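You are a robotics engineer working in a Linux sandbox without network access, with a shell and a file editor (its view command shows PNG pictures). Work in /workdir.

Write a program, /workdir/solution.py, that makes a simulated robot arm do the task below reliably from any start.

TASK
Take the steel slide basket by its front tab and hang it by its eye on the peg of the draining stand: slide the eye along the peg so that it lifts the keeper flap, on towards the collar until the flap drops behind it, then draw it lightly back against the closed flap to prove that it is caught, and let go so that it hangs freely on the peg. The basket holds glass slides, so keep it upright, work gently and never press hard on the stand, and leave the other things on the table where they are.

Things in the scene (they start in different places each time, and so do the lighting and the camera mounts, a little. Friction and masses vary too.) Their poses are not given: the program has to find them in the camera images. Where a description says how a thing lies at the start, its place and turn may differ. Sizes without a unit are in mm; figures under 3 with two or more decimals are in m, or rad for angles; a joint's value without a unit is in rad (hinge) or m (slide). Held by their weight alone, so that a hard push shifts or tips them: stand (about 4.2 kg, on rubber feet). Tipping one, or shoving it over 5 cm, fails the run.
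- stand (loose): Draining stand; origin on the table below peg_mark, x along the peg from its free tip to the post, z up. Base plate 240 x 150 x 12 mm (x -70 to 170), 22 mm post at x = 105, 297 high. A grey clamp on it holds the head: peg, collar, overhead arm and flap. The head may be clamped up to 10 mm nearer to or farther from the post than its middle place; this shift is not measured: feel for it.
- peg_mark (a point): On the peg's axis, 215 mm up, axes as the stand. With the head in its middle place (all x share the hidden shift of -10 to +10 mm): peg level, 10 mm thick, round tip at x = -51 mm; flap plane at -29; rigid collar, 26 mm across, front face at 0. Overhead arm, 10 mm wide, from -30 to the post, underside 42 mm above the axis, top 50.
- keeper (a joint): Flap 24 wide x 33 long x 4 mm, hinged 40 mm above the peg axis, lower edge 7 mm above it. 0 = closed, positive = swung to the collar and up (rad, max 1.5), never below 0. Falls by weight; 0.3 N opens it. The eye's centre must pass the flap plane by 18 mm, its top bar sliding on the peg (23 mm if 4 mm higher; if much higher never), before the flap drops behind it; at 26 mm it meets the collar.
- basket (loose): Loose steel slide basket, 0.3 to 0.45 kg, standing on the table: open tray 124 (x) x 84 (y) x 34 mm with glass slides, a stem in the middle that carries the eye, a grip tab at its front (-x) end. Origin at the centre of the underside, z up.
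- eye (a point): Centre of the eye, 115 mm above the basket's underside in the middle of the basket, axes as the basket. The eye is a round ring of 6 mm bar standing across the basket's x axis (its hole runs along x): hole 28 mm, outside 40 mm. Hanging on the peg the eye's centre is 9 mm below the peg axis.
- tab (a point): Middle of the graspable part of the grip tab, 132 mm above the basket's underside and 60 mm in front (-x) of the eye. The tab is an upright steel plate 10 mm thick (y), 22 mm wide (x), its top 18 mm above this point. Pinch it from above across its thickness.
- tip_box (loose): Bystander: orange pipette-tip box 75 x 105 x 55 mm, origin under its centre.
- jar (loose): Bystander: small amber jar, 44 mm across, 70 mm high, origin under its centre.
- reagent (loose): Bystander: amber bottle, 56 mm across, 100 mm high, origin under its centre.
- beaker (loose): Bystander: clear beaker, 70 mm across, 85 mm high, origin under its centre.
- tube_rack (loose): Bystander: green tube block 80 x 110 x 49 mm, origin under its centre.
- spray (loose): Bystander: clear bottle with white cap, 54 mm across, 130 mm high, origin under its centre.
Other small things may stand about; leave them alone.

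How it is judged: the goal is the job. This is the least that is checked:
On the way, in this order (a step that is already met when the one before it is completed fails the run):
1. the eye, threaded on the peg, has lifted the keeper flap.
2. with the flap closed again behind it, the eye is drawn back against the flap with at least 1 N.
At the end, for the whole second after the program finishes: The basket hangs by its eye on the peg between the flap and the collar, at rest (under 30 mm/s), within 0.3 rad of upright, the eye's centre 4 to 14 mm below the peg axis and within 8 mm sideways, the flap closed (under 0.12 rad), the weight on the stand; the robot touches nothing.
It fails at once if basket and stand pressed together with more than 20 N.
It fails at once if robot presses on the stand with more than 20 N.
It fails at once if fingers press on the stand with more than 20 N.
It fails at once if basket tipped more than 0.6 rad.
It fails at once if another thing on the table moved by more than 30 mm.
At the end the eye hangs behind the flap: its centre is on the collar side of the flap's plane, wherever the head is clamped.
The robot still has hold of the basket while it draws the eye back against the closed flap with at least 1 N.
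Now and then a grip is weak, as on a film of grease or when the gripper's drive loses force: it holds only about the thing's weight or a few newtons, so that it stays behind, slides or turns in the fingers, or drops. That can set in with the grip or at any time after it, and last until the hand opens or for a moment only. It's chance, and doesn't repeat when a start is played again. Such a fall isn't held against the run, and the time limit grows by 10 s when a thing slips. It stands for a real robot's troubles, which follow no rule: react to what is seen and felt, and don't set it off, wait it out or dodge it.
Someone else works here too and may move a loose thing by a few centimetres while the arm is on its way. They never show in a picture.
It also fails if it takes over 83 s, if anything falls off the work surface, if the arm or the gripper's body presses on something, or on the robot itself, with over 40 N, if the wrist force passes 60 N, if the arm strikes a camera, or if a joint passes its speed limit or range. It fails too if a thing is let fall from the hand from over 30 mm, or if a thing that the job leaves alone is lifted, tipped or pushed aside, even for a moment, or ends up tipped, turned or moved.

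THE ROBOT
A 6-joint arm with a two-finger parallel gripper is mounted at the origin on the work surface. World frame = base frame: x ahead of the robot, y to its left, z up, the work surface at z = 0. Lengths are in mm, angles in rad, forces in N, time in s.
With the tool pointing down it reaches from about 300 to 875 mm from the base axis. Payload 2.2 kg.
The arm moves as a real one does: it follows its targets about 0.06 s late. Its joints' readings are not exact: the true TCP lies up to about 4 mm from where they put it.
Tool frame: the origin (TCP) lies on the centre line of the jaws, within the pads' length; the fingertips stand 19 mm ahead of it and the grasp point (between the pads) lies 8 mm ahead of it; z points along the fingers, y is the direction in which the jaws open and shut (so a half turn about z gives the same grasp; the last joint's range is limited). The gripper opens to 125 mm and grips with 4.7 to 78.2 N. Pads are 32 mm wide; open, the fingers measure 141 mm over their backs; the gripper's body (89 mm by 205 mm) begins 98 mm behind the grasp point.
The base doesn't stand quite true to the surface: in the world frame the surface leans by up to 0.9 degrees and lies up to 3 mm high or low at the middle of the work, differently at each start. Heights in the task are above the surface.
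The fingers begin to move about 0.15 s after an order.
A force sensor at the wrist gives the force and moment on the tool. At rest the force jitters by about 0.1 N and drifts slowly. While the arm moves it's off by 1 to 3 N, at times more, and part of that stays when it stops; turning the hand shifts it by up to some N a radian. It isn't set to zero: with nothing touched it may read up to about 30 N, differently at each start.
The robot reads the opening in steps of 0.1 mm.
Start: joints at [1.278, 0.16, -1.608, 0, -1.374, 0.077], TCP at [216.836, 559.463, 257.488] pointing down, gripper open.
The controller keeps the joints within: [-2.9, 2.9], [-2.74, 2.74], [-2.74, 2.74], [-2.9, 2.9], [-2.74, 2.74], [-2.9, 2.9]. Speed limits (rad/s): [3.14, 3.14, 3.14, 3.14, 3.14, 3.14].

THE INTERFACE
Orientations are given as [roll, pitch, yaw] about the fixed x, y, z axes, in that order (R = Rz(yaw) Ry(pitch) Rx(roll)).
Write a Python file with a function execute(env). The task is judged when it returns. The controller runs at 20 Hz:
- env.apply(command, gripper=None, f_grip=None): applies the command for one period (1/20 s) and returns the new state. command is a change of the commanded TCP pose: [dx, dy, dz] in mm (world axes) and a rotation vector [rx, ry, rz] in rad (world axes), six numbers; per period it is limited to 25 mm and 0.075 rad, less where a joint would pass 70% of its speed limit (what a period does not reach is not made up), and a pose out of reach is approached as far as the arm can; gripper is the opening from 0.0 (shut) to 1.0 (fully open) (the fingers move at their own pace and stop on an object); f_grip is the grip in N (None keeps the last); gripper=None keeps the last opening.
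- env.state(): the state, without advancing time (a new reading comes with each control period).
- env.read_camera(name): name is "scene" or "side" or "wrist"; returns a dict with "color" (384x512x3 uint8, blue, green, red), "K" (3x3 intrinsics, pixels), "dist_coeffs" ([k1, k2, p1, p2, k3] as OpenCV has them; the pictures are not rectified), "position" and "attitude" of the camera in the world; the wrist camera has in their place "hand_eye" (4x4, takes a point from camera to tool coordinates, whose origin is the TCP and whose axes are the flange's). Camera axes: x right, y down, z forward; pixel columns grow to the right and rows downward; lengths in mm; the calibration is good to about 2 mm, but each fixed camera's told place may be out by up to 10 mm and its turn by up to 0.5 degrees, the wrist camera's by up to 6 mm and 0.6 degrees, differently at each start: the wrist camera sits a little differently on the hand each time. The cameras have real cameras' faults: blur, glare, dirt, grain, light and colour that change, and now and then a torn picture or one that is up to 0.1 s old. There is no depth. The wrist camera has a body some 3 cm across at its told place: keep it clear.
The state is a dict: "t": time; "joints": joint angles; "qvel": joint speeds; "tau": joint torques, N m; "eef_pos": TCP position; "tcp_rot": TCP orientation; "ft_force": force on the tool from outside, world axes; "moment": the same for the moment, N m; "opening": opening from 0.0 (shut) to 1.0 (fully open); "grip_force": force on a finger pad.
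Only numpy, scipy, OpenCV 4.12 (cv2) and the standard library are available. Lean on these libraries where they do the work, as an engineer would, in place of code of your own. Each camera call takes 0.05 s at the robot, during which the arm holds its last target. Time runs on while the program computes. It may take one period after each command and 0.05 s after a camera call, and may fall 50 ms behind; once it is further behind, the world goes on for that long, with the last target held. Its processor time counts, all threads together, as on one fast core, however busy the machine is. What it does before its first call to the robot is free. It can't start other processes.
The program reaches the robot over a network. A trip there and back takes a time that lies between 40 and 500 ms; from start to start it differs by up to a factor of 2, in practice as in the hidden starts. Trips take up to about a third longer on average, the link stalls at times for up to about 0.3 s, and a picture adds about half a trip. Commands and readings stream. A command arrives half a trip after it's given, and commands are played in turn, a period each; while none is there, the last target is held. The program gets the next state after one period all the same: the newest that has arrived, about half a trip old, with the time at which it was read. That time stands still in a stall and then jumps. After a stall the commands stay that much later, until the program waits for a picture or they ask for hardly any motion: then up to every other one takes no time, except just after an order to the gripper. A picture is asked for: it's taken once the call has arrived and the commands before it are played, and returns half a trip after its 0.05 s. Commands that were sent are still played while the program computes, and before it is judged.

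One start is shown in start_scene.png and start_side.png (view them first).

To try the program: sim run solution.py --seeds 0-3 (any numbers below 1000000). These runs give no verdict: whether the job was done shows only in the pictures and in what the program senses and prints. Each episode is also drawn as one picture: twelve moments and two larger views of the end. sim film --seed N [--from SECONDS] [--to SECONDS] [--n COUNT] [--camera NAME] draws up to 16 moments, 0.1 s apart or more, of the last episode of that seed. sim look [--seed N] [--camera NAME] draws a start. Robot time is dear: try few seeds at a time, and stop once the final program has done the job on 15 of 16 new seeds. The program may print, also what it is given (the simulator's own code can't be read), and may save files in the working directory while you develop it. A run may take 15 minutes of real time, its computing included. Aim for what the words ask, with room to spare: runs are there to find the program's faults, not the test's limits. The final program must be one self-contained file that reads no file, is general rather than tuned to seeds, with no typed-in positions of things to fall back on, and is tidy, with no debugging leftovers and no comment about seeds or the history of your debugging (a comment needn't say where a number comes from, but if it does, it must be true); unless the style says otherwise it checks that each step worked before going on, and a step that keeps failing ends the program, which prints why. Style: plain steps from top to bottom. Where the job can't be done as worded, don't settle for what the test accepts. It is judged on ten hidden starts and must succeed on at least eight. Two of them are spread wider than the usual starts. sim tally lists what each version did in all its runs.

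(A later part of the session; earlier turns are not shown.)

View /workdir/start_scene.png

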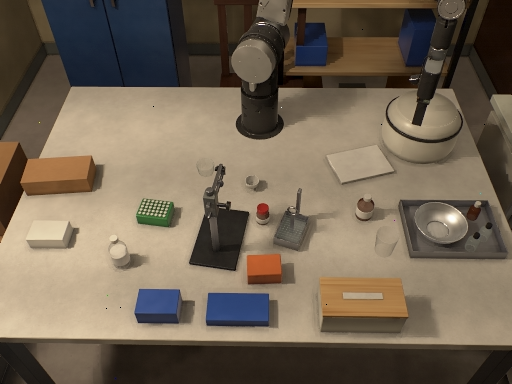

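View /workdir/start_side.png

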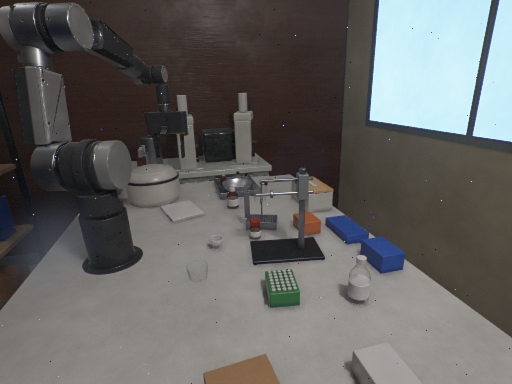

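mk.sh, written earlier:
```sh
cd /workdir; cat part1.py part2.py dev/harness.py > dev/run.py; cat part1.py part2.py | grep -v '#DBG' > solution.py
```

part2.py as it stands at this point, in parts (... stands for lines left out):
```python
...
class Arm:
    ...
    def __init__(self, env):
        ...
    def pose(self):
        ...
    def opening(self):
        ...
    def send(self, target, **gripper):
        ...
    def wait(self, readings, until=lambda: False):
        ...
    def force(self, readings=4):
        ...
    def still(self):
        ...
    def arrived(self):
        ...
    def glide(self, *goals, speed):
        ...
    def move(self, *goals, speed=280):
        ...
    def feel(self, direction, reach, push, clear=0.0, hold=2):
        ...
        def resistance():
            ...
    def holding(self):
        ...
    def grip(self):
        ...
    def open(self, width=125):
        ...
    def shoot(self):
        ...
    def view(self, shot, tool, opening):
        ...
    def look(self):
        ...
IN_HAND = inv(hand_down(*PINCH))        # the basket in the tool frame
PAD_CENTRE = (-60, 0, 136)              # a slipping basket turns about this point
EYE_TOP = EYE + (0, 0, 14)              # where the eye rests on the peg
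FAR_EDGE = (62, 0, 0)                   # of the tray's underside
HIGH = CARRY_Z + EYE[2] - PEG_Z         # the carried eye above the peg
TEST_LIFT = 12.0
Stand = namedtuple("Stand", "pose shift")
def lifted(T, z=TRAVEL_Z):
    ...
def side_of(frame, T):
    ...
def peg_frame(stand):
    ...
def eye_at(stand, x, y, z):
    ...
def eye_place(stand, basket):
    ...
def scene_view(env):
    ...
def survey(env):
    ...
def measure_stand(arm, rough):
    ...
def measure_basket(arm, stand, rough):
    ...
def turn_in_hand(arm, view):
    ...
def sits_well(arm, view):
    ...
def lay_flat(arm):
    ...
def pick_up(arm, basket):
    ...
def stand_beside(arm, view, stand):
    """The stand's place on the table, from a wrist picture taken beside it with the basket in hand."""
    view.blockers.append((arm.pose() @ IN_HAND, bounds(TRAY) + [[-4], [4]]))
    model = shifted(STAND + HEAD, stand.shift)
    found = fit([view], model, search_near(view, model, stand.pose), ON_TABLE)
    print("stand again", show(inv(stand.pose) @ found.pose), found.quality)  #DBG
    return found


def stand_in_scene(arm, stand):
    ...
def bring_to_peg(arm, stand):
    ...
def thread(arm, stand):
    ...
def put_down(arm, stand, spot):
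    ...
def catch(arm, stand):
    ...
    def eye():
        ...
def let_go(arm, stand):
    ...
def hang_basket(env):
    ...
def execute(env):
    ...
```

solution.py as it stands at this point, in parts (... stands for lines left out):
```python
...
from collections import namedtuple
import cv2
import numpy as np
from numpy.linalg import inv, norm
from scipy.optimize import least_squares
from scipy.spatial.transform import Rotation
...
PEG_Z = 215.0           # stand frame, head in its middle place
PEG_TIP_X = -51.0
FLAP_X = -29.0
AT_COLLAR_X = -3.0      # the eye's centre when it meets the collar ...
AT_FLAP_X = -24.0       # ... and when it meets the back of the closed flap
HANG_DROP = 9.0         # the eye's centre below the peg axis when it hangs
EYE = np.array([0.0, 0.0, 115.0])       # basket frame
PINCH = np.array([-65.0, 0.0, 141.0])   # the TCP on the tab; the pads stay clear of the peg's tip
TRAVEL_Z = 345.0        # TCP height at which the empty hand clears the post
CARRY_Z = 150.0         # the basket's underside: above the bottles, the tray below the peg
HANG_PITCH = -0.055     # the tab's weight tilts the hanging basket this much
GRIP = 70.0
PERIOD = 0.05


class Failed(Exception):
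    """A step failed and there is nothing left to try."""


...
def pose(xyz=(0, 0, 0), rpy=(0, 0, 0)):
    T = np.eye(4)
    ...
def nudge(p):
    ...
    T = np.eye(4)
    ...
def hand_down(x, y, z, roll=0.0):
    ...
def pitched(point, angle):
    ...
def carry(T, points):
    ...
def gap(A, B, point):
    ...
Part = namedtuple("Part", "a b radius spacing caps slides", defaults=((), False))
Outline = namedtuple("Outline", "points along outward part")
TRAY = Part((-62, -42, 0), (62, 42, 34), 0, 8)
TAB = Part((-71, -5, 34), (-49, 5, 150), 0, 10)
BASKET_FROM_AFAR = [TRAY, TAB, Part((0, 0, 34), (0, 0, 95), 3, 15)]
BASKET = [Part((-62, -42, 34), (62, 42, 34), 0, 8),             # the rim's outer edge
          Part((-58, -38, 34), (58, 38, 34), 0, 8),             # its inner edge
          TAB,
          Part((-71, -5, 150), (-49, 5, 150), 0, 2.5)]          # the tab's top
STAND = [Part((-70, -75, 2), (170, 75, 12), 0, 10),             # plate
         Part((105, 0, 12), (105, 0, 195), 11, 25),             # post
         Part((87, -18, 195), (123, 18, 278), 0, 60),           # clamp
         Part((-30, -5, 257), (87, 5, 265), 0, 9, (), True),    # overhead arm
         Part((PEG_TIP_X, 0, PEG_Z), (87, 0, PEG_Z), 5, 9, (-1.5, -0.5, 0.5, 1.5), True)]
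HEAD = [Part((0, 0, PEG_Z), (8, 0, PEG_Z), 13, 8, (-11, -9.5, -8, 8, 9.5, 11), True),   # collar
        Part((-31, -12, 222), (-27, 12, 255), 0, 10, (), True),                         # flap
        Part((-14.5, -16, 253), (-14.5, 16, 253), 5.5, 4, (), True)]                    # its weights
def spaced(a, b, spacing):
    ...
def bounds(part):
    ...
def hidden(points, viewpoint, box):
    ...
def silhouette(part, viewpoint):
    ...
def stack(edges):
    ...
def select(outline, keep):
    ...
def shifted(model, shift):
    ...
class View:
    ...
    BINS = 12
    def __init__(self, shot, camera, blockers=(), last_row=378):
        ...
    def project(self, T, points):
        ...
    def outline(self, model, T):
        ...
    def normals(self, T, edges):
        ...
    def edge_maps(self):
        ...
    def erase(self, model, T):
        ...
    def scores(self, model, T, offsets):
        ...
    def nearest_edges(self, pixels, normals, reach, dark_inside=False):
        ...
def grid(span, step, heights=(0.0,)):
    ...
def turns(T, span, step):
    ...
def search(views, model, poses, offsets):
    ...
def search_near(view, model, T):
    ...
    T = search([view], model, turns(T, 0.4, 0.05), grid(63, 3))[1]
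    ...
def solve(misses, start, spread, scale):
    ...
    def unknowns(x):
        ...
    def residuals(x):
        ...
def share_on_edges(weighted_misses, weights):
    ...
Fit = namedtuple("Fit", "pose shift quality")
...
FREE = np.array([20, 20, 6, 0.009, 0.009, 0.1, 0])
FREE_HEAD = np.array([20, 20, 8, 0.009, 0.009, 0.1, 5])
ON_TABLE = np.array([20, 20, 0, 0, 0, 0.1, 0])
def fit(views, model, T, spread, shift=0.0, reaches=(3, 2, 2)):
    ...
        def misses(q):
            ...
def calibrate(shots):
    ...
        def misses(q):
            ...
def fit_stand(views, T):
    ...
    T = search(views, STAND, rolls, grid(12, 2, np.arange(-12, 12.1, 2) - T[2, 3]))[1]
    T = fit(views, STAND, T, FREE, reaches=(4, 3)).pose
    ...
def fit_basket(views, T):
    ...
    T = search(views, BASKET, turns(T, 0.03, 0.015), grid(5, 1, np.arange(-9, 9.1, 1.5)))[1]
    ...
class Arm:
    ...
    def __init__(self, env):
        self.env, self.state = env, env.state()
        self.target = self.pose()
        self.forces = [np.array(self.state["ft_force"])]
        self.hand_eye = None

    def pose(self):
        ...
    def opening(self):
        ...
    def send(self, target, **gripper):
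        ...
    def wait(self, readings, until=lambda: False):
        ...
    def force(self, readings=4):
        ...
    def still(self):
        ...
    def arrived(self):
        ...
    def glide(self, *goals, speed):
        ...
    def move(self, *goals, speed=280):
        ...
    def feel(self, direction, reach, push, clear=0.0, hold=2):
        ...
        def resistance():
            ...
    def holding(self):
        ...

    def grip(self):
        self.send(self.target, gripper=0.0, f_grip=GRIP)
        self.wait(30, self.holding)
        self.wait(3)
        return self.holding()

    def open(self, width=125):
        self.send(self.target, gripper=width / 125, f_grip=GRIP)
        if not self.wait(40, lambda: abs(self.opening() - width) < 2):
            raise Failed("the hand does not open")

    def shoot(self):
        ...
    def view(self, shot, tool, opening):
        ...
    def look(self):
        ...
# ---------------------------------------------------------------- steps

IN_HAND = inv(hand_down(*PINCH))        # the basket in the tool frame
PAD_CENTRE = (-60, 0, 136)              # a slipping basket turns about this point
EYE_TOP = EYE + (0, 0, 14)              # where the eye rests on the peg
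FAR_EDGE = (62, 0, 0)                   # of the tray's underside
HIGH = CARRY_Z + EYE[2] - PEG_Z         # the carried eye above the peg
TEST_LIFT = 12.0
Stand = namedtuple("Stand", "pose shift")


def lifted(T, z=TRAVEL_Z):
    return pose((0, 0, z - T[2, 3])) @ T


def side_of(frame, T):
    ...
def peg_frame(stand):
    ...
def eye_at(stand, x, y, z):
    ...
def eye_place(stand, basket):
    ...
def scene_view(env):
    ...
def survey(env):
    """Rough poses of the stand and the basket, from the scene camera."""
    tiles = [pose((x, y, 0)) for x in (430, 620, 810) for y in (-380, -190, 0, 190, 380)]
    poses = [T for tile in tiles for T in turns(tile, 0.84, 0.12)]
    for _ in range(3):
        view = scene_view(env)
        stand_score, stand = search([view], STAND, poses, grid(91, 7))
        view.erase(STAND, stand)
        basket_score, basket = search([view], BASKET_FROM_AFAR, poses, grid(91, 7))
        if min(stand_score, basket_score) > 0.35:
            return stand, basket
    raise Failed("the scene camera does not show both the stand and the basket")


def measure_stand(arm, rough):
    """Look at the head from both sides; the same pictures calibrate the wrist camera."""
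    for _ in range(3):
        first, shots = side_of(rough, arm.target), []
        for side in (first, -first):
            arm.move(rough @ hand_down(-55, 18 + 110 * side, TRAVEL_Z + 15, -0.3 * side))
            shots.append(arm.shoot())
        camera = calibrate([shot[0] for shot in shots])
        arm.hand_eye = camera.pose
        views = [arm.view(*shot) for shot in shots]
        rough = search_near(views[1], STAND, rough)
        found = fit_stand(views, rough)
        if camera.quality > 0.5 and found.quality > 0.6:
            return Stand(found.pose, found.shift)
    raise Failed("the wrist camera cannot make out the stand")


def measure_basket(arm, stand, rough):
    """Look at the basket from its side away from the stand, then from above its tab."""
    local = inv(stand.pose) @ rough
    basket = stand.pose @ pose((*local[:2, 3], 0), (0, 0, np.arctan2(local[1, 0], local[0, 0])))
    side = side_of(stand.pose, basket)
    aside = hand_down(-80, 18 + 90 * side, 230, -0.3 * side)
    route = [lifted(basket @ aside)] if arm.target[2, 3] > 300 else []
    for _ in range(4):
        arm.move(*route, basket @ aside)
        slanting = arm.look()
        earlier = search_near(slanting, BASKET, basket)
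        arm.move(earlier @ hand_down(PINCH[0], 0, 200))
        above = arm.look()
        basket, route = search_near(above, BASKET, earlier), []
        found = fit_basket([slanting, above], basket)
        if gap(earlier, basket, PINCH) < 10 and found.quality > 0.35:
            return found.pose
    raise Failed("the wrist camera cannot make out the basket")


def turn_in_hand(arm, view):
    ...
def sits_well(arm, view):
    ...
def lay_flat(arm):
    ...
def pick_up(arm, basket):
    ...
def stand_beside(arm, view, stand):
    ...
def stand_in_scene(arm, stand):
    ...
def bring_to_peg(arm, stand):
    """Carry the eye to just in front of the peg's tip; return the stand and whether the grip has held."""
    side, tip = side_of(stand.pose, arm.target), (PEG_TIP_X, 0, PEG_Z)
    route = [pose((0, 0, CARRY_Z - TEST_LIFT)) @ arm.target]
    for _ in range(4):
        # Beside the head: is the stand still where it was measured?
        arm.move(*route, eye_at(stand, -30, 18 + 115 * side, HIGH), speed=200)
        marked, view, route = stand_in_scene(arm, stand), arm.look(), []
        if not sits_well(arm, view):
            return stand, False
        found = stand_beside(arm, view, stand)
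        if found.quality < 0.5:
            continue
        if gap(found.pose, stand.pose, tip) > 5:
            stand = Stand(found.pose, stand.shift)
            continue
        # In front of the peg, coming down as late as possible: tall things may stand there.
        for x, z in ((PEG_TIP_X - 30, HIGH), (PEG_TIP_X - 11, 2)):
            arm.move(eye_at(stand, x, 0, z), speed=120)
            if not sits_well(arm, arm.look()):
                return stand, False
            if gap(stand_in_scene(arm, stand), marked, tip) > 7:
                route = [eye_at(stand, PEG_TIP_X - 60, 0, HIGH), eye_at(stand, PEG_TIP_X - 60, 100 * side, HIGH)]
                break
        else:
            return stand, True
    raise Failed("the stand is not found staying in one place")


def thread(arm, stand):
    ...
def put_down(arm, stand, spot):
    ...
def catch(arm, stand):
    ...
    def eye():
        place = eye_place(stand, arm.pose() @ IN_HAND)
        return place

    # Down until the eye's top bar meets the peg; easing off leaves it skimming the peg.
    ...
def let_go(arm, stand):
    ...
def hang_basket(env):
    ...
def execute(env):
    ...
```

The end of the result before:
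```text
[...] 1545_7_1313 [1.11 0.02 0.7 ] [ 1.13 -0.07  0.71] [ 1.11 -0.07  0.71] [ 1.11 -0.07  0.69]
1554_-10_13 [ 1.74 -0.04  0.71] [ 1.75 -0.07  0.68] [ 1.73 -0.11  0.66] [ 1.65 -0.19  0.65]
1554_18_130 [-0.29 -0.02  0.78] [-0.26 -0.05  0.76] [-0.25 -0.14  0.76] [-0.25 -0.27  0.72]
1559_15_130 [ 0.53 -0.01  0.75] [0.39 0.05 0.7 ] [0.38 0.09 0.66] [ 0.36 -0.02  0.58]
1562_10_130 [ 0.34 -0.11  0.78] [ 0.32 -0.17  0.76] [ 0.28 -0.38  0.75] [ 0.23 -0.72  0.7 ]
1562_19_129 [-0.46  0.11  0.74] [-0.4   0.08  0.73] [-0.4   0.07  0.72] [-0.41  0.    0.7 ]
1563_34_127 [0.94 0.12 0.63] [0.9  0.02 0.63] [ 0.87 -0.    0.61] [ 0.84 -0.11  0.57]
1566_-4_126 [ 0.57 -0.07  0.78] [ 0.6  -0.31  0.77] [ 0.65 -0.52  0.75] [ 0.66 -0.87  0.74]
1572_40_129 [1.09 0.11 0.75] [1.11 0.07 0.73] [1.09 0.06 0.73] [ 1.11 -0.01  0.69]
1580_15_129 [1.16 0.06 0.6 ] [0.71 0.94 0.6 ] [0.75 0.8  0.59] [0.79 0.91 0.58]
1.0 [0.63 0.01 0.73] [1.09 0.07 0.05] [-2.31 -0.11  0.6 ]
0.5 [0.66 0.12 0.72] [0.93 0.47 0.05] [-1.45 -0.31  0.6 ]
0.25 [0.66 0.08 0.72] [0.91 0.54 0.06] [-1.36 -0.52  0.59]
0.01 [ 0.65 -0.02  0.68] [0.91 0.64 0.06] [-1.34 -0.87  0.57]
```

```bash
cd /workdir; python3 - <<'E'
s=open('part2.py').read()
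s=s.replace("speed=200","speed=160").replace("def open(self, width=125):","def open(self, width=JAW_GAP):")
s=s.replace("found.quality > 0.6:","found.quality > 0.52:")
s=s.replace("18 + 90 * side, 230,","18 + 90 * side, 245,")
s=s.replace("turns(tile, 0.84, 0.12)","turns(tile, 1.08, 0.12)")
s=s.replace("(PEG_TIP_X - 11, 2))","(PEG_TIP_X - 11, 1))")
s=s.replace('''calibrate the wrist camera."""
''','''calibrate the wrist camera."""
    arm.open(125)
''')
s=s.replace('''    route = [lifted(basket @ aside)] if arm.target[2, 3] > 300 else []
''','''    route = [lifted(basket @ aside)] if arm.target[2, 3] > 300 else []
    arm.send(arm.target, gripper=JAW_GAP / 125)
''')
s=s.replace('''        place = eye_place(stand, arm.pose() @ IN_HAND)
        print(arm.state["t"], "eye", place)  #DBG
        return place
''','''        print(arm.state["t"], "eye", eye_place(stand, arm.pose() @ IN_HAND))  #DBG
        return eye_place(stand, arm.pose() @ IN_HAND)
''')
s=s.replace("18 + 110 * side","CAMERA_Y + 110 * side").replace("18 + 90 * side","CAMERA_Y + 90 * side").replace("18 + 115 * side","CAMERA_Y + 115 * side")
s=s.replace("TEST_LIFT = 12.0\n","TEST_LIFT = 12.0\nCAMERA_Y = 18.0                         # the wrist camera sits this far to the right of the TCP\n")
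s=s.replace("self.forces = [np.array(self.state[\"ft_force\"])]","self.forces = [np.array(self.state[\"ft_force\"])]")
open('part2.py','w').write(s)
s=open('part1.py').read()
s=s.replace("GRIP = 70.0\n","JAW_GAP = 100.0         # open hand around the tab: hardly wider than the tray\nGRIP = 70.0\n")
open('part1.py','w').write(s)
E
sh mk.sh; cat solution.py; awk 'length>120' solution.py | wc -l
(cat solution.py; cat <<'E'
def execute(env):
    arm=Arm(env); arm.glide(lifted(arm.target),speed=280); arm.wait(10); arm.target=arm.pose()
    for p in((330,0,345),(240,0,300),(240,0,240)):
        arm.move(hand_down(*p)); print(arm.state['eef_pos'],arm.state['joints'],arm.force())
E
) > dev/reach.py; sim run dev/reach.py --seeds 0
```

```text
"""Hang the slide basket by its eye on the peg of the draining stand.

The stand and the basket are found by matching their outlines to edges in the
pictures; the peg, the collar and the flap are then found by touch.
Lengths are in mm, angles in rad, forces in N.  Poses are 4x4 matrices.
"""
from collections import namedtuple

import cv2
import numpy as np
from numpy.linalg import inv, norm
from scipy.optimize import least_squares
from scipy.spatial.transform import Rotation

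cv2.setNumThreads(1)

PEG_Z = 215.0           # stand frame, head in its middle place
PEG_TIP_X = -51.0
FLAP_X = -29.0
AT_COLLAR_X = -3.0      # the eye's centre when it meets the collar ...
AT_FLAP_X = -24.0       # ... and when it meets the back of the closed flap
HANG_DROP = 9.0         # the eye's centre below the peg axis when it hangs
EYE = np.array([0.0, 0.0, 115.0])       # basket frame
PINCH = np.array([-65.0, 0.0, 141.0])   # the TCP on the tab; the pads stay clear of the peg's tip
TRAVEL_Z = 345.0        # TCP height at which the empty hand clears the post
CARRY_Z = 150.0         # the basket's underside: above the bottles, the tray below the peg
HANG_PITCH = -0.055     # the tab's weight tilts the hanging basket this much
JAW_GAP = 100.0         # open hand around the tab: hardly wider than the tray
GRIP = 70.0
PERIOD = 0.05


class Failed(Exception):
    """A step failed and there is nothing left to try."""


# ---------------------------------------------------------------- geometry

def pose(xyz=(0, 0, 0), rpy=(0, 0, 0)):
    T = np.eye(4)
    T[:3, :3] = Rotation.from_euler("xyz", rpy).as_matrix()
    T[:3, 3] = xyz
    return T


def nudge(p):
    """The pose for a shift p[:3] and a rotation vector p[3:6]."""
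    T = np.eye(4)
    T[:3, :3] = cv2.Rodrigues(np.array(p[3:6], float))[0]
    T[:3, 3] = p[:3]
    return T


def hand_down(x, y, z, roll=0.0):
    return pose((x, y, z), (np.pi + roll, 0, 0))


def pitched(point, angle):
    """A turn about the y axis through a point."""
    return pose(point) @ pose(rpy=(0, angle, 0)) @ pose(-np.asarray(point, float))


def carry(T, points):
    return np.asarray(points, float) @ T[:3, :3].T + T[:3, 3]


def gap(A, B, point):
    """How far apart two poses put one point."""
    return norm(carry(A, point) - carry(B, point))


# ---------------------------------------------------------------- shapes

# A part is a box between corners a and b (radius 0), or a rod from a to b.
# caps: distances from a rod's axis at which its end faces show as edges.
# slides: the part moves with the head's shift.
Part = namedtuple("Part", "a b radius spacing caps slides", defaults=((), False))
Outline = namedtuple("Outline", "points along outward part")

TRAY = Part((-62, -42, 0), (62, 42, 34), 0, 8)
TAB = Part((-71, -5, 34), (-49, 5, 150), 0, 10)
BASKET_FROM_AFAR = [TRAY, TAB, Part((0, 0, 34), (0, 0, 95), 3, 15)]
BASKET = [Part((-62, -42, 34), (62, 42, 34), 0, 8),             # the rim's outer edge
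          Part((-58, -38, 34), (58, 38, 34), 0, 8),             # its inner edge
          TAB,
          Part((-71, -5, 150), (-49, 5, 150), 0, 2.5)]          # the tab's top
STAND = [Part((-70, -75, 2), (170, 75, 12), 0, 10),             # plate
         Part((105, 0, 12), (105, 0, 195), 11, 25),             # post
         Part((87, -18, 195), (123, 18, 278), 0, 60),           # clamp
         Part((-30, -5, 257), (87, 5, 265), 0, 9, (), True),    # overhead arm
         Part((PEG_TIP_X, 0, PEG_Z), (87, 0, PEG_Z), 5, 9, (-1.5, -0.5, 0.5, 1.5), True)]
HEAD = [Part((0, 0, PEG_Z), (8, 0, PEG_Z), 13, 8, (-11, -9.5, -8, 8, 9.5, 11), True),   # collar
        Part((-31, -12, 222), (-27, 12, 255), 0, 10, (), True),                         # flap
        Part((-14.5, -16, 253), (-14.5, 16, 253), 5.5, 4, (), True)]                    # its weights


def spaced(a, b, spacing):
    a, b = np.array(a, float), np.array(b, float)
    n = max(1, round(norm(b - a) / spacing))
    return a + np.outer((np.arange(n) + 0.5) / n, b - a)


def bounds(part):
    ends = np.array([part.a, part.b], float)
    pad = part.radius * (ends[0] == ends[1])
    return np.array([ends.min(0) - pad, ends.max(0) + pad])


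def hidden(points, viewpoint, box):
    """Which points lie behind a box."""
    s = (box[:, None] - viewpoint) / (points - viewpoint + 1e-9)
    enter, leave = s.min(0).max(1), s.max(0).min(1)
    return (enter < leave) & (enter < 0.995) & (leave > 0)


def silhouette(part, viewpoint):
    """Yield (points, direction along, direction outward) for each edge of a part's silhouette."""
    ends = np.array([part.a, part.b], float)
    if part.radius:
        axis = (ends[1] - ends[0]) / norm(ends[1] - ends[0])
        across = np.cross(axis, ends[0] - viewpoint)
        across /= norm(across)
        for end, sign in zip(ends, (-1, 1)):
            yield spaced(*ends, part.spacing) + sign * part.radius * across, axis, sign * across
            if part.caps:
                yield end + np.outer(part.caps, across), across, sign * axis
        return
    facing = np.array([viewpoint < ends[0], viewpoint > ends[1]])
    for a, b, c in ((0, 1, 2), (1, 2, 0), (2, 0, 1)):
        for i, j in ((0, 0), (0, 1), (1, 0), (1, 1)):
            if facing[i, b] != facing[j, c]:
                edge, outward = ends.copy(), np.zeros(3)
                edge[:, b], edge[:, c] = ends[i, b], ends[j, c]
                outward[b], outward[c] = 2 * i - 1, 2 * j - 1
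                yield spaced(*edge, part.spacing), np.eye(3)[a], outward


def stack(edges):
    """An Outline from a list of (points, along, outward, part number)."""
    counts = [len(edge[0]) for edge in edges]
    points, *rest = zip(*edges)
    return Outline(np.concatenate(points), *(np.repeat(column, counts, axis=0) for column in rest))


def select(outline, keep):
    return Outline(*(column[keep] for column in outline))


def shifted(model, shift):
    """The stand's model with the head clamped `shift` nearer to the post."""
    step = np.array([shift, 0, 0])
    return [p._replace(a=p.a + step, b=p.b + step) if p.slides else p for p in model]


# ---------------------------------------------------------------- vision

class View:
    """An undistorted picture, the camera's pose, and the boxes (pose, bounds) that block its sight."""
    BINS = 12

    def __init__(self, shot, camera, blockers=(), last_row=378):
        self.K, self.camera, self.blockers, self.last_row = shot["K"], camera, list(blockers), last_row
        grey = cv2.undistort(shot["color"], shot["K"], shot["dist_coeffs"]).astype(np.float32).mean(2)
        self.grey = cv2.GaussianBlur(grey, (0, 0), 0.9)
        self.maps = None

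    def project(self, T, points):
        q = carry(inv(self.camera) @ T, points) @ self.K.T
        return q[:, :2] / q[:, 2:]

    def outline(self, model, T):
        """The points of a model's outline that this view can see."""
        viewpoint = carry(inv(T), self.camera[:3, 3])
        edges = stack([(*edge, k) for k, part in enumerate(model) for edge in silhouette(part, viewpoint)])
        u, v = self.project(T, edges.points).T
        keep = (u > 5) & (u < self.grey.shape[1] - 6) & (v > 5) & (v < self.last_row)
        for k, part in enumerate(model):
            keep &= (edges.part == k) | ~hidden(edges.points, viewpoint, bounds(part))
        for frame, box in self.blockers:
            local = inv(frame) @ T
            keep &= ~hidden(carry(local, edges.points), carry(local, viewpoint), box)
        return select(edges, keep)

    def normals(self, T, edges):
        """Pixels of an outline's points, and its outward normals there."""
        pixels = self.project(T, edges.points)
        along = self.project(T, edges.points + edges.along) - pixels
        normals = along[:, ::-1] * (1, -1) / (norm(along, axis=1)[:, None] + 1e-9)
        side = ((self.project(T, edges.points + edges.outward) - pixels) * normals).sum(1)
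        return pixels, normals * np.where(side < 0, -1, 1)[:, None]

    def edge_maps(self):
        """For each edge direction, a picture of how clearly (0 to 1) such an edge is near."""
        if self.maps is None:
            log = np.log(self.grey + 0.15 * np.median(self.grey) + 1)
            size, angle = cv2.cartToPolar(cv2.Sobel(log, -1, 1, 0) / 8, cv2.Sobel(log, -1, 0, 1) / 8)
            size /= size + max(0.015, 3 * np.median(size))
            cos, sin = np.cos(2 * angle), np.sin(2 * angle)
            self.maps = np.zeros((self.BINS, *log.shape), np.float32)
            for k, turn in enumerate(np.linspace(0, 2 * np.pi, self.BINS, endpoint=False, dtype=np.float32)):
                match = size * np.maximum(cos * np.cos(turn) + sin * np.sin(turn), 0) ** 2
                match = cv2.GaussianBlur(cv2.dilate(match, np.ones((3, 3), np.uint8)), (0, 0), 0.7)
                self.maps[k, 1:self.last_row, 1:-1] = match[1:self.last_row, 1:-1]
        return self.maps

    def erase(self, model, T):
        """Wipe a model's edges from the edge maps, so that nothing else is matched to them."""
        mask = np.zeros(self.grey.shape, np.uint8)
        for part in model:
            corners = np.stack(np.meshgrid(*bounds(part).T), -1).reshape(-1, 3)
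            cv2.fillConvexPoly(mask, cv2.convexHull(self.project(T, corners).round().astype(np.int32)), 1)
        self.edge_maps()[:, cv2.dilate(mask, np.ones((5, 5), np.uint8)) > 0] = 0

    def scores(self, model, T, offsets):
        """How well the outline lies on edges with the model at T plus each world offset."""
        edges, maps = self.outline(model, T), self.edge_maps()
        if len(edges.points) < 8:
            return np.zeros(len(offsets))
        normals = self.normals(T, edges)[1]
        bins = np.round(np.arctan2(normals[:, 1], normals[:, 0]) / np.pi * self.BINS).astype(int) % self.BINS
        lens = self.K @ inv(self.camera)[:3]
        base = (carry(T, edges.points) @ lens[:, :3].T + lens[:, 3]).astype(np.float32)
        extra = (offsets @ lens[:, :3].T).astype(np.float32)
        x, y, z = (base[:, k] + extra[:, k:k + 1] for k in range(3))
        _, rows, columns = maps.shape
        u = np.clip(x / z + 0.5, 0, columns - 1).astype(np.int32)
        v = np.clip(y / z + 0.5, 0, rows - 1).astype(np.int32)
        return maps.ravel()[(bins * rows + v) * columns + u].mean(1)

    def nearest_edges(self, pixels, normals, reach, dark_inside=False):
        """The clearest edge within reach along each normal: its pixel and a weight (0 to 1)."""
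        steps = np.arange(-reach - 1, reach + 1.01, 0.5)
        profile = 0
        for aside in (-1.5, 0, 1.5):
            at = (pixels + aside * normals[:, ::-1] * (1, -1))[:, None] + steps[:, None] * normals[:, None]
            profile += cv2.remap(self.grey, at.astype(np.float32), None, cv2.INTER_LINEAR,
                                 borderMode=cv2.BORDER_REPLICATE) / 3
        slope = 2 * np.gradient(profile, axis=1)
        slope = slope if dark_inside else abs(slope)
        before, here, after = slope[:, :-2], slope[:, 1:-1], slope[:, 2:]
        peaks = (here >= before) & (here > after)
        best = np.arange(len(pixels)), (peaks * here * np.exp(-0.5 * (steps[1:-1] / reach) ** 2)).argmax(1)
        bend = np.minimum((before - 2 * here + after)[best], -1e-6)
        offset = steps[1:-1][best[1]] + np.clip(0.25 * (before - after)[best] / bend, -0.5, 0.5)
        contrast = here[best] / (profile[:, 1:-1][best] + 5)
        return pixels + offset[:, None] * normals, peaks[best] * np.clip(contrast / 0.04, 0, 1)


def grid(span, step, heights=(0.0,)):
    """Offsets that cover a square at each of some heights."""
    ticks = np.arange(-span, span + 1e-6, step)
    return np.stack(np.meshgrid(ticks, ticks, heights), -1).reshape(-1, 3)


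def turns(T, span, step):
    """A pose turned to either side about its z axis."""
    return [T @ pose(rpy=(0, 0, yaw)) for yaw in np.arange(-span, span + 1e-6, step)]


def search(views, model, poses, offsets):
    """The best (score, pose) among all the poses, each tried at all the offsets."""
    found = []
    for T in poses:
        scores = np.mean([view.scores(model, T, offsets) for view in views], axis=0)
        found.append((scores.max(), pose(offsets[scores.argmax()]) @ T))
    return max(found, key=lambda item: item[0])


def search_near(view, model, T):
    """Search the table around T, as far as a thing may have been moved."""
    T = search([view], model, turns(T, 0.4, 0.05), grid(63, 3))[1]
    return search([view], model, turns(T, 0.05, 0.025), grid(7, 1))[1]


def solve(misses, start, spread, scale):
    """Least squares that shrugs off misses beyond `scale` pixels, with a prior `spread` on each unknown."""
    free = spread > 0

    def unknowns(x):
        p = np.zeros(len(spread))
        p[free] = x * spread[free]
        return p

    def residuals(x):
        r = np.concatenate(misses(unknowns(x))) / scale
        return np.r_[0.6 * scale * np.sign(r) * np.sqrt(np.log1p(r * r)), x]

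    return unknowns(least_squares(residuals, start[free] / spread[free], ftol=1e-4, max_nfev=15).x)


def share_on_edges(weighted_misses, weights):
    return np.mean((abs(weighted_misses) < 1.5 * weights) & (weights > 0.3))


Fit = namedtuple("Fit", "pose shift quality")
# Prior spreads of: x, y, z, roll, pitch, yaw, the head's shift.
FREE = np.array([20, 20, 6, 0.009, 0.009, 0.1, 0])
FREE_HEAD = np.array([20, 20, 8, 0.009, 0.009, 0.1, 5])
ON_TABLE = np.array([20, 20, 0, 0, 0, 0.1, 0])


def fit(views, model, T, spread, shift=0.0, reaches=(3, 2, 2)):
    """Pull a model onto the edges in the views; quality is the share on an edge in the worst view."""
    p = np.zeros(7)
    slides = np.outer([part.slides for part in model], (1, 0, 0))
    for reach in reaches:
        matches = []
        for view in views:
            edges = view.outline(shifted(model, shift + p[6]), T @ nudge(p))
            if len(edges.points) < 8:
                return Fit(T, shift, 0.0)
            pixels, normals = view.normals(T @ nudge(p), edges)
            matches.append((view, edges.points - slides[edges.part] * p[6], edges.part, normals,
                            *view.nearest_edges(pixels, normals, reach)))

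        def misses(q):
            X = T @ nudge(q)
            return [weight * ((view.project(X, points + slides[part] * q[6]) - found) * normals).sum(1)
                    for view, points, part, normals, found, weight in matches]

        p = solve(misses, p, spread, reach / 4)
    weights = [match[-1] for match in matches]
    return Fit(T @ nudge(p), shift + p[6], min(map(share_on_edges, misses(p), weights)))


def calibrate(shots):
    """The wrist camera's pose on the hand, corrected by where it sees the open fingers."""
    edges = []
    for s in (-1, 1):
        for a, b, outward in (((12, 62.5 * s, 19), (-13, 62.5 * s, 19), (0, -s, 1)),
                              ((-16, 62.5 * s, 15), (-16, 62.5 * s, -30), (-1, -s, 0)),
                              ((16, 69.4 * s, 15), (16, 72.6 * s, -35), (1, s, 0))):
< truncated lines 333-473 >
...    self.wait(3)
        return self.holding()

    def open(self, width=JAW_GAP):
        self.send(self.target, gripper=width / 125, f_grip=GRIP)
        if not self.wait(40, lambda: abs(self.opening() - width) < 2):
            raise Failed("the hand does not open")

    def shoot(self):
        """A wrist picture, with the hand's pose and opening."""
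        self.wait(2)
        shot = self.env.read_camera("wrist")
        self.state = self.env.state()
        return shot, self.pose(), self.opening()

    def view(self, shot, tool, opening):
        """A wrist picture as a View, blocked by the fingers."""
        finger = np.array([(-19, opening / 2 - 3, -100), (19, opening / 2 + 16, 22)])
        blockers = [(tool, finger), (tool @ pose(rpy=(0, 0, np.pi)), finger)]
        return View(shot, tool @ self.hand_eye, blockers, last_row=305)

    def look(self):
        return self.view(*self.shoot())


# ---------------------------------------------------------------- steps

IN_HAND = inv(hand_down(*PINCH))        # the basket in the tool frame
PAD_CENTRE = (-60, 0, 136)              # a slipping basket turns about this point
EYE_TOP = EYE + (0, 0, 14)              # where the eye rests on the peg
FAR_EDGE = (62, 0, 0)                   # of the tray's underside
HIGH = CARRY_Z + EYE[2] - PEG_Z         # the carried eye above the peg
TEST_LIFT = 12.0
CAMERA_Y = 18.0                         # the wrist camera sits this far to the right of the TCP
Stand = namedtuple("Stand", "pose shift")


def lifted(T, z=TRAVEL_Z):
    return pose((0, 0, z - T[2, 3])) @ T


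def side_of(frame, T):
    """+1 if a pose lies to the left of a frame's x axis, else -1."""
    return 1 if (inv(frame) @ T)[1, 3] > 0 else -1


def peg_frame(stand):
    """On the peg's axis at the collar's front face."""
    return stand.pose @ pose((stand.shift, 0, PEG_Z))


def eye_at(stand, x, y, z):
    """The hand's pose that puts the eye at a point of the peg frame."""
    return peg_frame(stand) @ pose((x, y, z) - EYE) @ inv(IN_HAND)


def eye_place(stand, basket):
    """Where the eye of a basket is in the peg frame."""
    return carry(inv(peg_frame(stand)) @ basket, EYE)


def scene_view(env):
    shot = env.read_camera("scene")
    return View(shot, pose(shot["position"], shot["attitude"]))


def survey(env):
    """Rough poses of the stand and the basket, from the scene camera."""
    tiles = [pose((x, y, 0)) for x in (430, 620, 810) for y in (-380, -190, 0, 190, 380)]
    poses = [T for tile in tiles for T in turns(tile, 1.08, 0.12)]
    for _ in range(3):
        view = scene_view(env)
        stand_score, stand = search([view], STAND, poses, grid(91, 7))
        view.erase(STAND, stand)
        basket_score, basket = search([view], BASKET_FROM_AFAR, poses, grid(91, 7))
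        if min(stand_score, basket_score) > 0.35:
            return stand, basket
    raise Failed("the scene camera does not show both the stand and the basket")


def measure_stand(arm, rough):
    """Look at the head from both sides; the same pictures calibrate the wrist camera."""
    arm.open(125)
    for _ in range(3):
        first, shots = side_of(rough, arm.target), []
        for side in (first, -first):
            arm.move(rough @ hand_down(-55, CAMERA_Y + 110 * side, TRAVEL_Z + 15, -0.3 * side))
            shots.append(arm.shoot())
        camera = calibrate([shot[0] for shot in shots])
        arm.hand_eye = camera.pose
        views = [arm.view(*shot) for shot in shots]
        rough = search_near(views[1], STAND, rough)
        found = fit_stand(views, rough)
        if camera.quality > 0.5 and found.quality > 0.52:
            return Stand(found.pose, found.shift)
    raise Failed("the wrist camera cannot make out the stand")


def measure_basket(arm, stand, rough):
    """Look at the basket from its side away from the stand, then from above its tab."""
    local = inv(stand.pose) @ rough
    basket = stand.pose @ pose((*local[:2, 3], 0), (0, 0, np.arctan2(local[1, 0], local[0, 0])))
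    side = side_of(stand.pose, basket)
    aside = hand_down(-80, CAMERA_Y + 90 * side, 245, -0.3 * side)
    route = [lifted(basket @ aside)] if arm.target[2, 3] > 300 else []
    arm.send(arm.target, gripper=JAW_GAP / 125)
    for _ in range(4):
        arm.move(*route, basket @ aside)
        slanting = arm.look()
        earlier = search_near(slanting, BASKET, basket)
        arm.move(earlier @ hand_down(PINCH[0], 0, 200))
        above = arm.look()
        basket, route = search_near(above, BASKET, earlier), []
        found = fit_basket([slanting, above], basket)
        if gap(earlier, basket, PINCH) < 10 and found.quality > 0.35:
            return found.pose
    raise Failed("the wrist camera cannot make out the basket")


def turn_in_hand(arm, view):
    """How far the basket has turned between the pads."""
    angles = np.arange(-0.1, 0.63, 0.015)
    scores = [view.scores(BASKET, arm.pose() @ IN_HAND @ pitched(PAD_CENTRE, a), grid(1, 1)).max() for a in angles]
    return angles[np.argmax(scores)]


def sits_well(arm, view):
    return arm.holding() and turn_in_hand(arm, view) < 0.07


def lay_flat(arm):
    """Roll a basket that has turned in the fingers flat about its far edge, which is on the table, and let go."""
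    angle, hand = turn_in_hand(arm, arm.look()), arm.target
    if angle > 0.04:
        tilted = hand @ IN_HAND @ pitched(PAD_CENTRE, angle)
        path = [carry(tilted @ pitched(FAR_EDGE, -share * angle), PAD_CENTRE) for share in (0, 0.3, 0.6, 0.85)]
        arm.send(hand, f_grip=6)
        arm.glide(*(pose(point - path[0]) @ hand for point in path[1:]), speed=60)
    arm.open()


def pick_up(arm, basket):
    """Pinch the tab and lift the basket a little; tell whether it came along."""
    arm.move(basket @ hand_down(*PINCH), speed=150)
    view = arm.look()
    again = fit([view], BASKET, search_near(view, BASKET, basket), ON_TABLE)
    if gap(again.pose, basket, PINCH) < 6:
        empty = arm.force(3)
        if arm.grip():
            arm.move(pose((0, 0, TEST_LIFT)) @ arm.target, speed=60)
            weight = (empty - arm.force(3))[2]
            if weight > 1.2 and sits_well(arm, arm.look()):
                return True
        lay_flat(arm)
    arm.move(basket @ hand_down(PINCH[0], 0, 230))
    return False


def stand_beside(arm, view, stand):
    """The stand's place on the table, from a wrist picture taken beside it with the basket in hand."""
    view.blockers.append((arm.pose() @ IN_HAND, bounds(TRAY) + [[-4], [4]]))
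    model = shifted(STAND + HEAD, stand.shift)
    found = fit([view], model, search_near(view, model, stand.pose), ON_TABLE)
    return found


def stand_in_scene(arm, stand):
    """The stand's pose by the scene camera: not true enough to aim by, but it shows any change."""
    view = scene_view(arm.env)
    found = fit([view], STAND, search_near(view, STAND, stand.pose), ON_TABLE)
    return found.pose


def bring_to_peg(arm, stand):
    """Carry the eye to just in front of the peg's tip; return the stand and whether the grip has held."""
    side, tip = side_of(stand.pose, arm.target), (PEG_TIP_X, 0, PEG_Z)
    route = [pose((0, 0, CARRY_Z - TEST_LIFT)) @ arm.target]
    for _ in range(4):
        # Beside the head: is the stand still where it was measured?
        arm.move(*route, eye_at(stand, -30, CAMERA_Y + 115 * side, HIGH), speed=160)
        marked, view, route = stand_in_scene(arm, stand), arm.look(), []
        if not sits_well(arm, view):
            return stand, False
        found = stand_beside(arm, view, stand)
        if found.quality < 0.5:
            continue
        if gap(found.pose, stand.pose, tip) > 5:
            stand = Stand(found.pose, stand.shift)
            continue
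        # In front of the peg, coming down as late as possible: tall things may stand there.
        for x, z in ((PEG_TIP_X - 30, HIGH), (PEG_TIP_X - 11, 1)):
            arm.move(eye_at(stand, x, 0, z), speed=120)
            if not sits_well(arm, arm.look()):
                return stand, False
            if gap(stand_in_scene(arm, stand), marked, tip) > 7:
                route = [eye_at(stand, PEG_TIP_X - 60, 0, HIGH), eye_at(stand, PEG_TIP_X - 60, 100 * side, HIGH)]
                break
        else:
            return stand, True
    raise Failed("the stand is not found staying in one place")


def thread(arm, stand):
    """Slide the eye over the peg's tip as far as the flap; tell whether it went on, else back off."""
    forward, start = stand.pose[:3, 0], arm.target
    reach = FLAP_X - 1 - eye_place(stand, arm.pose() @ IN_HAND)[0]
    blocked = arm.feel(forward, reach, 2.5, clear=reach)
    # With the peg through the eye the basket can only turn a little in the fingers.
    if blocked is None and arm.opening() > 8 and turn_in_hand(arm, arm.look()) < 0.28:
        return True
    arm.glide(start, speed=30)
    return False


def put_down(arm, stand, spot):
    """Take the basket back to its spot and let it go; tell whether it was still in the hand."""
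    if arm.opening() > 8:
        side = side_of(stand.pose, spot)
        in_front = abs(eye_place(stand, arm.target @ IN_HAND)[1]) < 50
        route = [eye_at(stand, PEG_TIP_X - 30, y, HIGH) for y in (0, 130 * side)] if in_front else []
        arm.move(*route, spot @ hand_down(*PINCH + (0, 0, CARRY_Z)), speed=160)
    if arm.opening() <= 8:
        arm.open()
        arm.move(lifted(arm.target))
        return False
    # If it has turned, the tray's far edge hangs lowest: touch down with that in its old place.
    touchdown = carry(spot @ pitched(FAR_EDGE, max(turn_in_hand(arm, arm.look()), 0)), PINCH)
    arm.move(pose(touchdown + (0, 0, 13) - arm.target[:3, 3]) @ arm.target, speed=100)
    arm.feel(-spot[:3, 2], 19, 1.5, clear=19)
    lay_flat(arm)
    arm.move(lifted(arm.target, 240))
    return True


def catch(arm, stand):
    """Slide the eye to the collar and draw it back against the flap; tell whether it is caught."""
    forward, up = stand.pose[:3, 0], stand.pose[:3, 2]

    def eye():
        return eye_place(stand, arm.pose() @ IN_HAND)

    # Down until the eye's top bar meets the peg; easing off leaves it skimming the peg.
    gap_to_peg = eye()[2] + HANG_DROP
    if arm.feel(-up, gap_to_peg + 7, 1.5, clear=gap_to_peg - 3) is None or not arm.holding():
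        return False
    # On under the flap, to the collar.
    to_collar = AT_COLLAR_X - eye()[0]
    went = arm.feel(forward, to_collar + 8, 2.5, clear=to_collar - 3)
    if went is None or went < to_collar - 8 or not arm.holding():
        return False
    # Back against the flap, which must have dropped behind the eye.
    at_collar = eye()[0]
    play = AT_COLLAR_X - AT_FLAP_X
    went = arm.feel(-forward, play + 4, 3.0, clear=play - 4, hold=5)
    if went is None or went < play - 6 or not arm.holding():
        return False
    # To the middle between the two, tilted as it will hang so that it does not swing when let go.
    tilted = arm.target @ IN_HAND @ pitched(EYE_TOP, HANG_PITCH) @ inv(IN_HAND)
    arm.move(pose((at_collar - play / 2 - eye()[0]) * forward + 0.5 * up) @ tilted, speed=20)
    return True


def let_go(arm, stand):
    """Rest the eye on the peg and open the hand; return the basket's pose once it hangs still."""
    x, _, z = eye_place(stand, arm.pose() @ IN_HAND)
    arm.feel(-stand.pose[:3, 2], max(z + HANG_DROP, 0) + 3, 2.0)
    arm.open(70)
    hanging = peg_frame(stand) @ pose((x, 0, -HANG_DROP) - EYE) @ pitched(EYE_TOP, HANG_PITCH)
    along_peg = np.concatenate([grid(3, 1) + dx * stand.pose[:3, 0] for dx in np.arange(-28, 29, 7)])
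    seen = []
    arm.wait(10)
    for _ in range(16):
        view = arm.look()
        view.blockers += [(stand.pose, bounds(part)) for part in shifted(STAND + HEAD, stand.shift)[2:]]
        guess = seen[-1] if seen else search([view], BASKET, turns(hanging, 0.2, 0.025), along_peg)[1]
        found = fit([view], BASKET, guess, ON_TABLE)
        seen = seen[-2:] + [found.pose] if found.quality > 0.35 else []
        if len(seen) == 3 and max(gap(T, found.pose, (0, 0, 0)) for T in seen) < 1.5:
            return found.pose
    raise Failed("the basket is not seen hanging still on the peg")


def hang_basket(env):
    arm = Arm(env)

    # 1. Rise to travel height and find both things roughly.
    arm.glide(lifted(arm.target), speed=280)
    rough_stand, basket = survey(env)
    arm.wait(20, arm.still)
    arm.target = arm.pose()

    # 2. Measure the stand from close by.
    stand = measure_stand(arm, rough_stand)

    # 3. Pick the basket up, bring it over and thread its eye; after a slip put it down and start again.
    for _ in range(5):
        basket = measure_basket(arm, stand, basket)
        if not pick_up(arm, basket):
            print("The basket was moved, or the grip was weak: trying again.")
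            continue
        stand, held = bring_to_peg(arm, stand)
        if held and thread(arm, stand):
            break
        missed = held and sits_well(arm, arm.look())
        print("The eye missed the peg: measuring again." if missed else "The basket slipped: gripping it anew.")
        if not put_down(arm, stand, basket):
            basket = survey(env)[1]
        if missed:
            arm.move(lifted(arm.target))
            stand = measure_stand(arm, stand.pose)
    else:
        raise Failed("the eye does not get onto the peg")

    # 4. Past the flap, back against it, and let go; if that fails, grip the hanging basket anew.
    for _ in range(3):
        caught = catch(arm, stand)
        basket = let_go(arm, stand)
        if caught and eye_place(stand, basket)[0] > FLAP_X:
            break
        print("The eye is not proven caught: gripping the basket anew.")
        arm.move(basket @ hand_down(*PINCH), speed=50)
        arm.grip()
        arm.move(eye_at(stand, eye_place(stand, basket)[0], 0, 3 - HANG_DROP), speed=20)
    else:
        raise Failed("the flap does not catch the eye")

    # 5. Take the hand away.
    arm.move(lifted(arm.target), speed=120)


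def execute(env):
    try:
        hang_basket(env)
        print("The basket hangs on the peg behind the flap.")
    except Failed as reason:
        print(f"Stopped: {reason}.")
0
seed 0: ran (8.22 s)
  peaks (forces smoothed over 0.04 s; joint_speed as a share of its limit): {'wrist_N': 2.53, 'joint_speed': 0.29}
  printed:
    [ 3.29759680e+02 -2.72402071e-01  3.44818784e+02] [ 1.39149167e-01 -5.65226851e-01 -2.06541550e+00 -1.54273957e-04
     -1.64146636e+00  1.39810154e-01] [  5.64948832   9.27264896 -16.5824646 ]
    [2.40340424e+02 1.74982186e-01 2.99646032e+02] [ 1.93323026e-01 -8.52129595e-01 -2.29687733e+00 -1.41973807e-04
     -1.69676751e+00  1.92443791e-01] [  5.77885449   9.43111237 -16.35155934]
    [ 2.39747640e+02 -1.46645138e-01  2.39207401e+02] [ 1.92552337e-01 -8.68367362e-01 -2.41534065e+00 -1.95470744e-04
     -1.59585873e+00  1.92563931e-01] [  5.68553615   9.29678431 -16.60765354]
seed 0 drawn, picture: /workdir/pics/film_22_0.png
1 run
```

```bash
cd /workdir; python3 - <<'E'
import re
s=open('part2.py').read()
a=s.index("    # 4. Past the flap");b=s.index("    # 5. Take")
s=s[:a]+'''    # 4. Past the flap, back against it, and let go; if that fails, grip the hanging basket anew.
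    for attempt in range(3):
        gripped = regrip(arm, stand, basket) if attempt else arm.holding()
        caught = gripped and catch(arm, stand)
        basket = let_go(arm, stand)
        if caught and eye_place(stand, basket)[0] > FLAP_X:
            break
        print("The eye is not proven caught behind the flap.")
    else:
        raise Failed("the flap does not catch the eye")

'''+s[b:]
s=s.replace('''def hang_basket(env):''','''def regrip(arm, stand, basket):
    """Pinch the tab of the hanging basket and ease its eye off the peg; tell whether the grip is firm."""
    arm.move(basket @ hand_down(*PINCH), speed=50)
    if not arm.grip():
        return False
    arm.move(eye_at(stand, eye_place(stand, basket)[0], 0, 3 - HANG_DROP), speed=20)
    return True


def hang_basket(env):''')
s=s.replace('''    found = fit([view], model, search_near(view, model, stand.pose), ON_TABLE)
    print("stand again", show(inv(stand.pose) @ found.pose), found.quality)  #DBG
    return found
''','''    return fit([view], model, search_near(view, model, stand.pose), ON_TABLE)
''').replace('''    found = fit([view], STAND, search_near(view, STAND, stand.pose), ON_TABLE)
    print("in scene", show(inv(stand.pose) @ found.pose), found.quality)  #DBG
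    return found.pose
''','''    return fit([view], STAND, search_near(view, STAND, stand.pose), ON_TABLE).pose
''')
s=s.replace('''        if found.quality < 0.5:
''','''        print("stand again", show(inv(stand.pose) @ found.pose), found.quality)  #DBG
        if found.quality < 0.5:
''')
s=s.replace('''    tiles = [pose(''','''    # The tiles cover the table in front of the robot.
    tiles = [pose(''')
s=s.replace('''    local = inv(stand.pose) @ rough
''','''    # Start from the table's plane as the stand shows it.
    local = inv(stand.pose) @ rough
''')
open('part2.py','w').write(re.sub(r'\bcarry\(','place(',s))
s=open('part1.py').read()
s=s.replace('''    edges = []
    for s in (-1, 1):
''','''    # Per finger, in the tool frame: the pad's tip, the pad's rear edge, the front edge of its back.
    edges = []
    for s in (-1, 1):
''').replace("def carry(T, points):\n",'def carry(T, points):\n    """Points given in a frame, in the coordinates of its pose."""\n').replace("0.5, 1.5), True)]\n","0.5, 1.5), True)]  # peg\n")
s=s.replace("# caps: distances","# spacing: between the points sampled along its edges.\n# caps: distances")
open('part1.py','w').write(re.sub(r'\bcarry\(','place(',s))
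E
sh mk.sh; awk 'length>120' solution.py; (cat dev/run.py; cat <<'E'
_ms=measure_stand;_n=[0]
def measure_stand(a,r):
    s=_ms(a,r);_n[0]+=1
    return Stand(s.pose,s.shift)
_th=thread
def thread(a,s):
    if _n[0]==1: a.move(pose((0,0,-14))@a.target,speed=30)
    return _th(a,s)
E
) > dev/injM.py; sim run dev/injM.py --seeds 16 | grep -v drawn; python3 - <<'E'
import pickle,glob,os,numpy as np
f=max(glob.glob('/workdir/data/run*'),key=os.path.getmtime);log,_=pickle.load(open(f,'rb'))
F=np.array([l[3]['ft_force'] for l in log]);t=np.array([l[3]['t'] for l in log]);k=(t>20)&(t<32);d=F[k]-F[25:35].mean(0);i=abs(d[:,0]).argmax();print(t[k][i],d[i])
E
```

```text
seed 16: stopped at 83.00 s: out of time (83.0 s, 3.1 s of it while the program computed)
  peaks (forces smoothed over 0.04 s; joint_speed as a share of its limit): {'wrist_N': 8.57, 'joint_speed': 0.34}; upsets: ['basket was moved 20 mm at 10.9 s']
  printed:
    survey 0.7329614 [ 648.   -197.      0.      0.      0.      6.88] 0.71573085 [599.   260.     0.     0.     0.   -13.75]
    7.3083 stand [ 636.   -204.      0.      0.      0.      8.31] [ 634.1  -206.6     7.7     0.18    0.54    8.48] [-9.42  0.7 ] cam [  80.6    18.6  -182.6   -13.89   -0.06   89.88] 0.96875
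    12.95 basket [600.1  251.     8.9   -0.05   0.56 -15.18] [602.1  247.     8.9   -0.05   0.56 -15.18] [601.   245.5    3.8   -0.97   0.62 -15.43] 0.7727272727272727
    14.3917 at grasp [ 0.2   0.5   0.    0.    0.   -0.03] 0.6883116883116883
    weight 3.8542974274906525
    16.55 turn 0.02 0.6220695 9.746880998080613 69.95947480201721
    20.975 turn 0.005 0.62443244 9.746880998080613 69.96068358421326
    stand again [ 0.7   0.8  -0.   -0.    0.   -0.06] 0.6404494382022472
    23.1167 turn 0.005 0.5952466 9.746880998080613 69.96034026145935
    24.7 turn -0.025 0.5928265 9.746880998080613 69.9608302116394
    29.6083 turn -0.025 0.57494855 9.746880998080613 69.96005058288574
    The eye missed the peg: measuring again.
    34.2833 turn 0.005 0.6401978 9.746880998080613 69.95955348014832
    39.6083 turn 0.035 0.6255109 9.746880998080613 69.95940685272217
    47.0417 stand [ 637.1  -207.6     7.7     0.18    0.54    8.48] [ 633.3  -207.      7.9     0.14    0.54    8.32] [-8.8   0.76] cam [  80.6    18.7  -182.8   -13.88   -0.05   89.94] 0.9583333333333334
    52.6333 basket [601.   248.5    8.6   -0.09   0.55 -15.43] [602.   243.5    8.6   -0.11   0.55 -16.86] [600.6  243.7    4.5   -0.89   0.61 -15.84] 0.7662337662337663
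    54.125 at grasp [ 0.1   0.3   0.   -0.    0.   -0.27] 0.7272727272727273
    weight 3.829767162389159
    56.3417 turn 0.02 0.62140816 9.746880998080613 69.96484279632568
    60.7 turn 0.02 0.5967505 9.746880998080613 69.96538639068604
    stand again [ 0.5  1.4 -0.   0.   0.  -1.3] 0.7011494252873564
    62.875 turn 0.005 0.5944688 9.746880998080613 69.96663093566895
    64.4417 turn -0.025 0.5845767 9.746880998080613 69.96605157852173
    68.65 turn -0.01 0.6041917 9.746880998080613 69.96626615524292
    68.65 eye [-29.75   0.18   1.18]
    71.8083 eye [-30.2    0.42  -9.46]
    76.7583 eye [-0.45  0.62 -8.06]
    80.85 eye [-21.56  -0.25  -8.57]
    data/run_1574_26_1284.pkl
1 run
28.075 [-5.87895548 -0.76337711  2.48495444]
```

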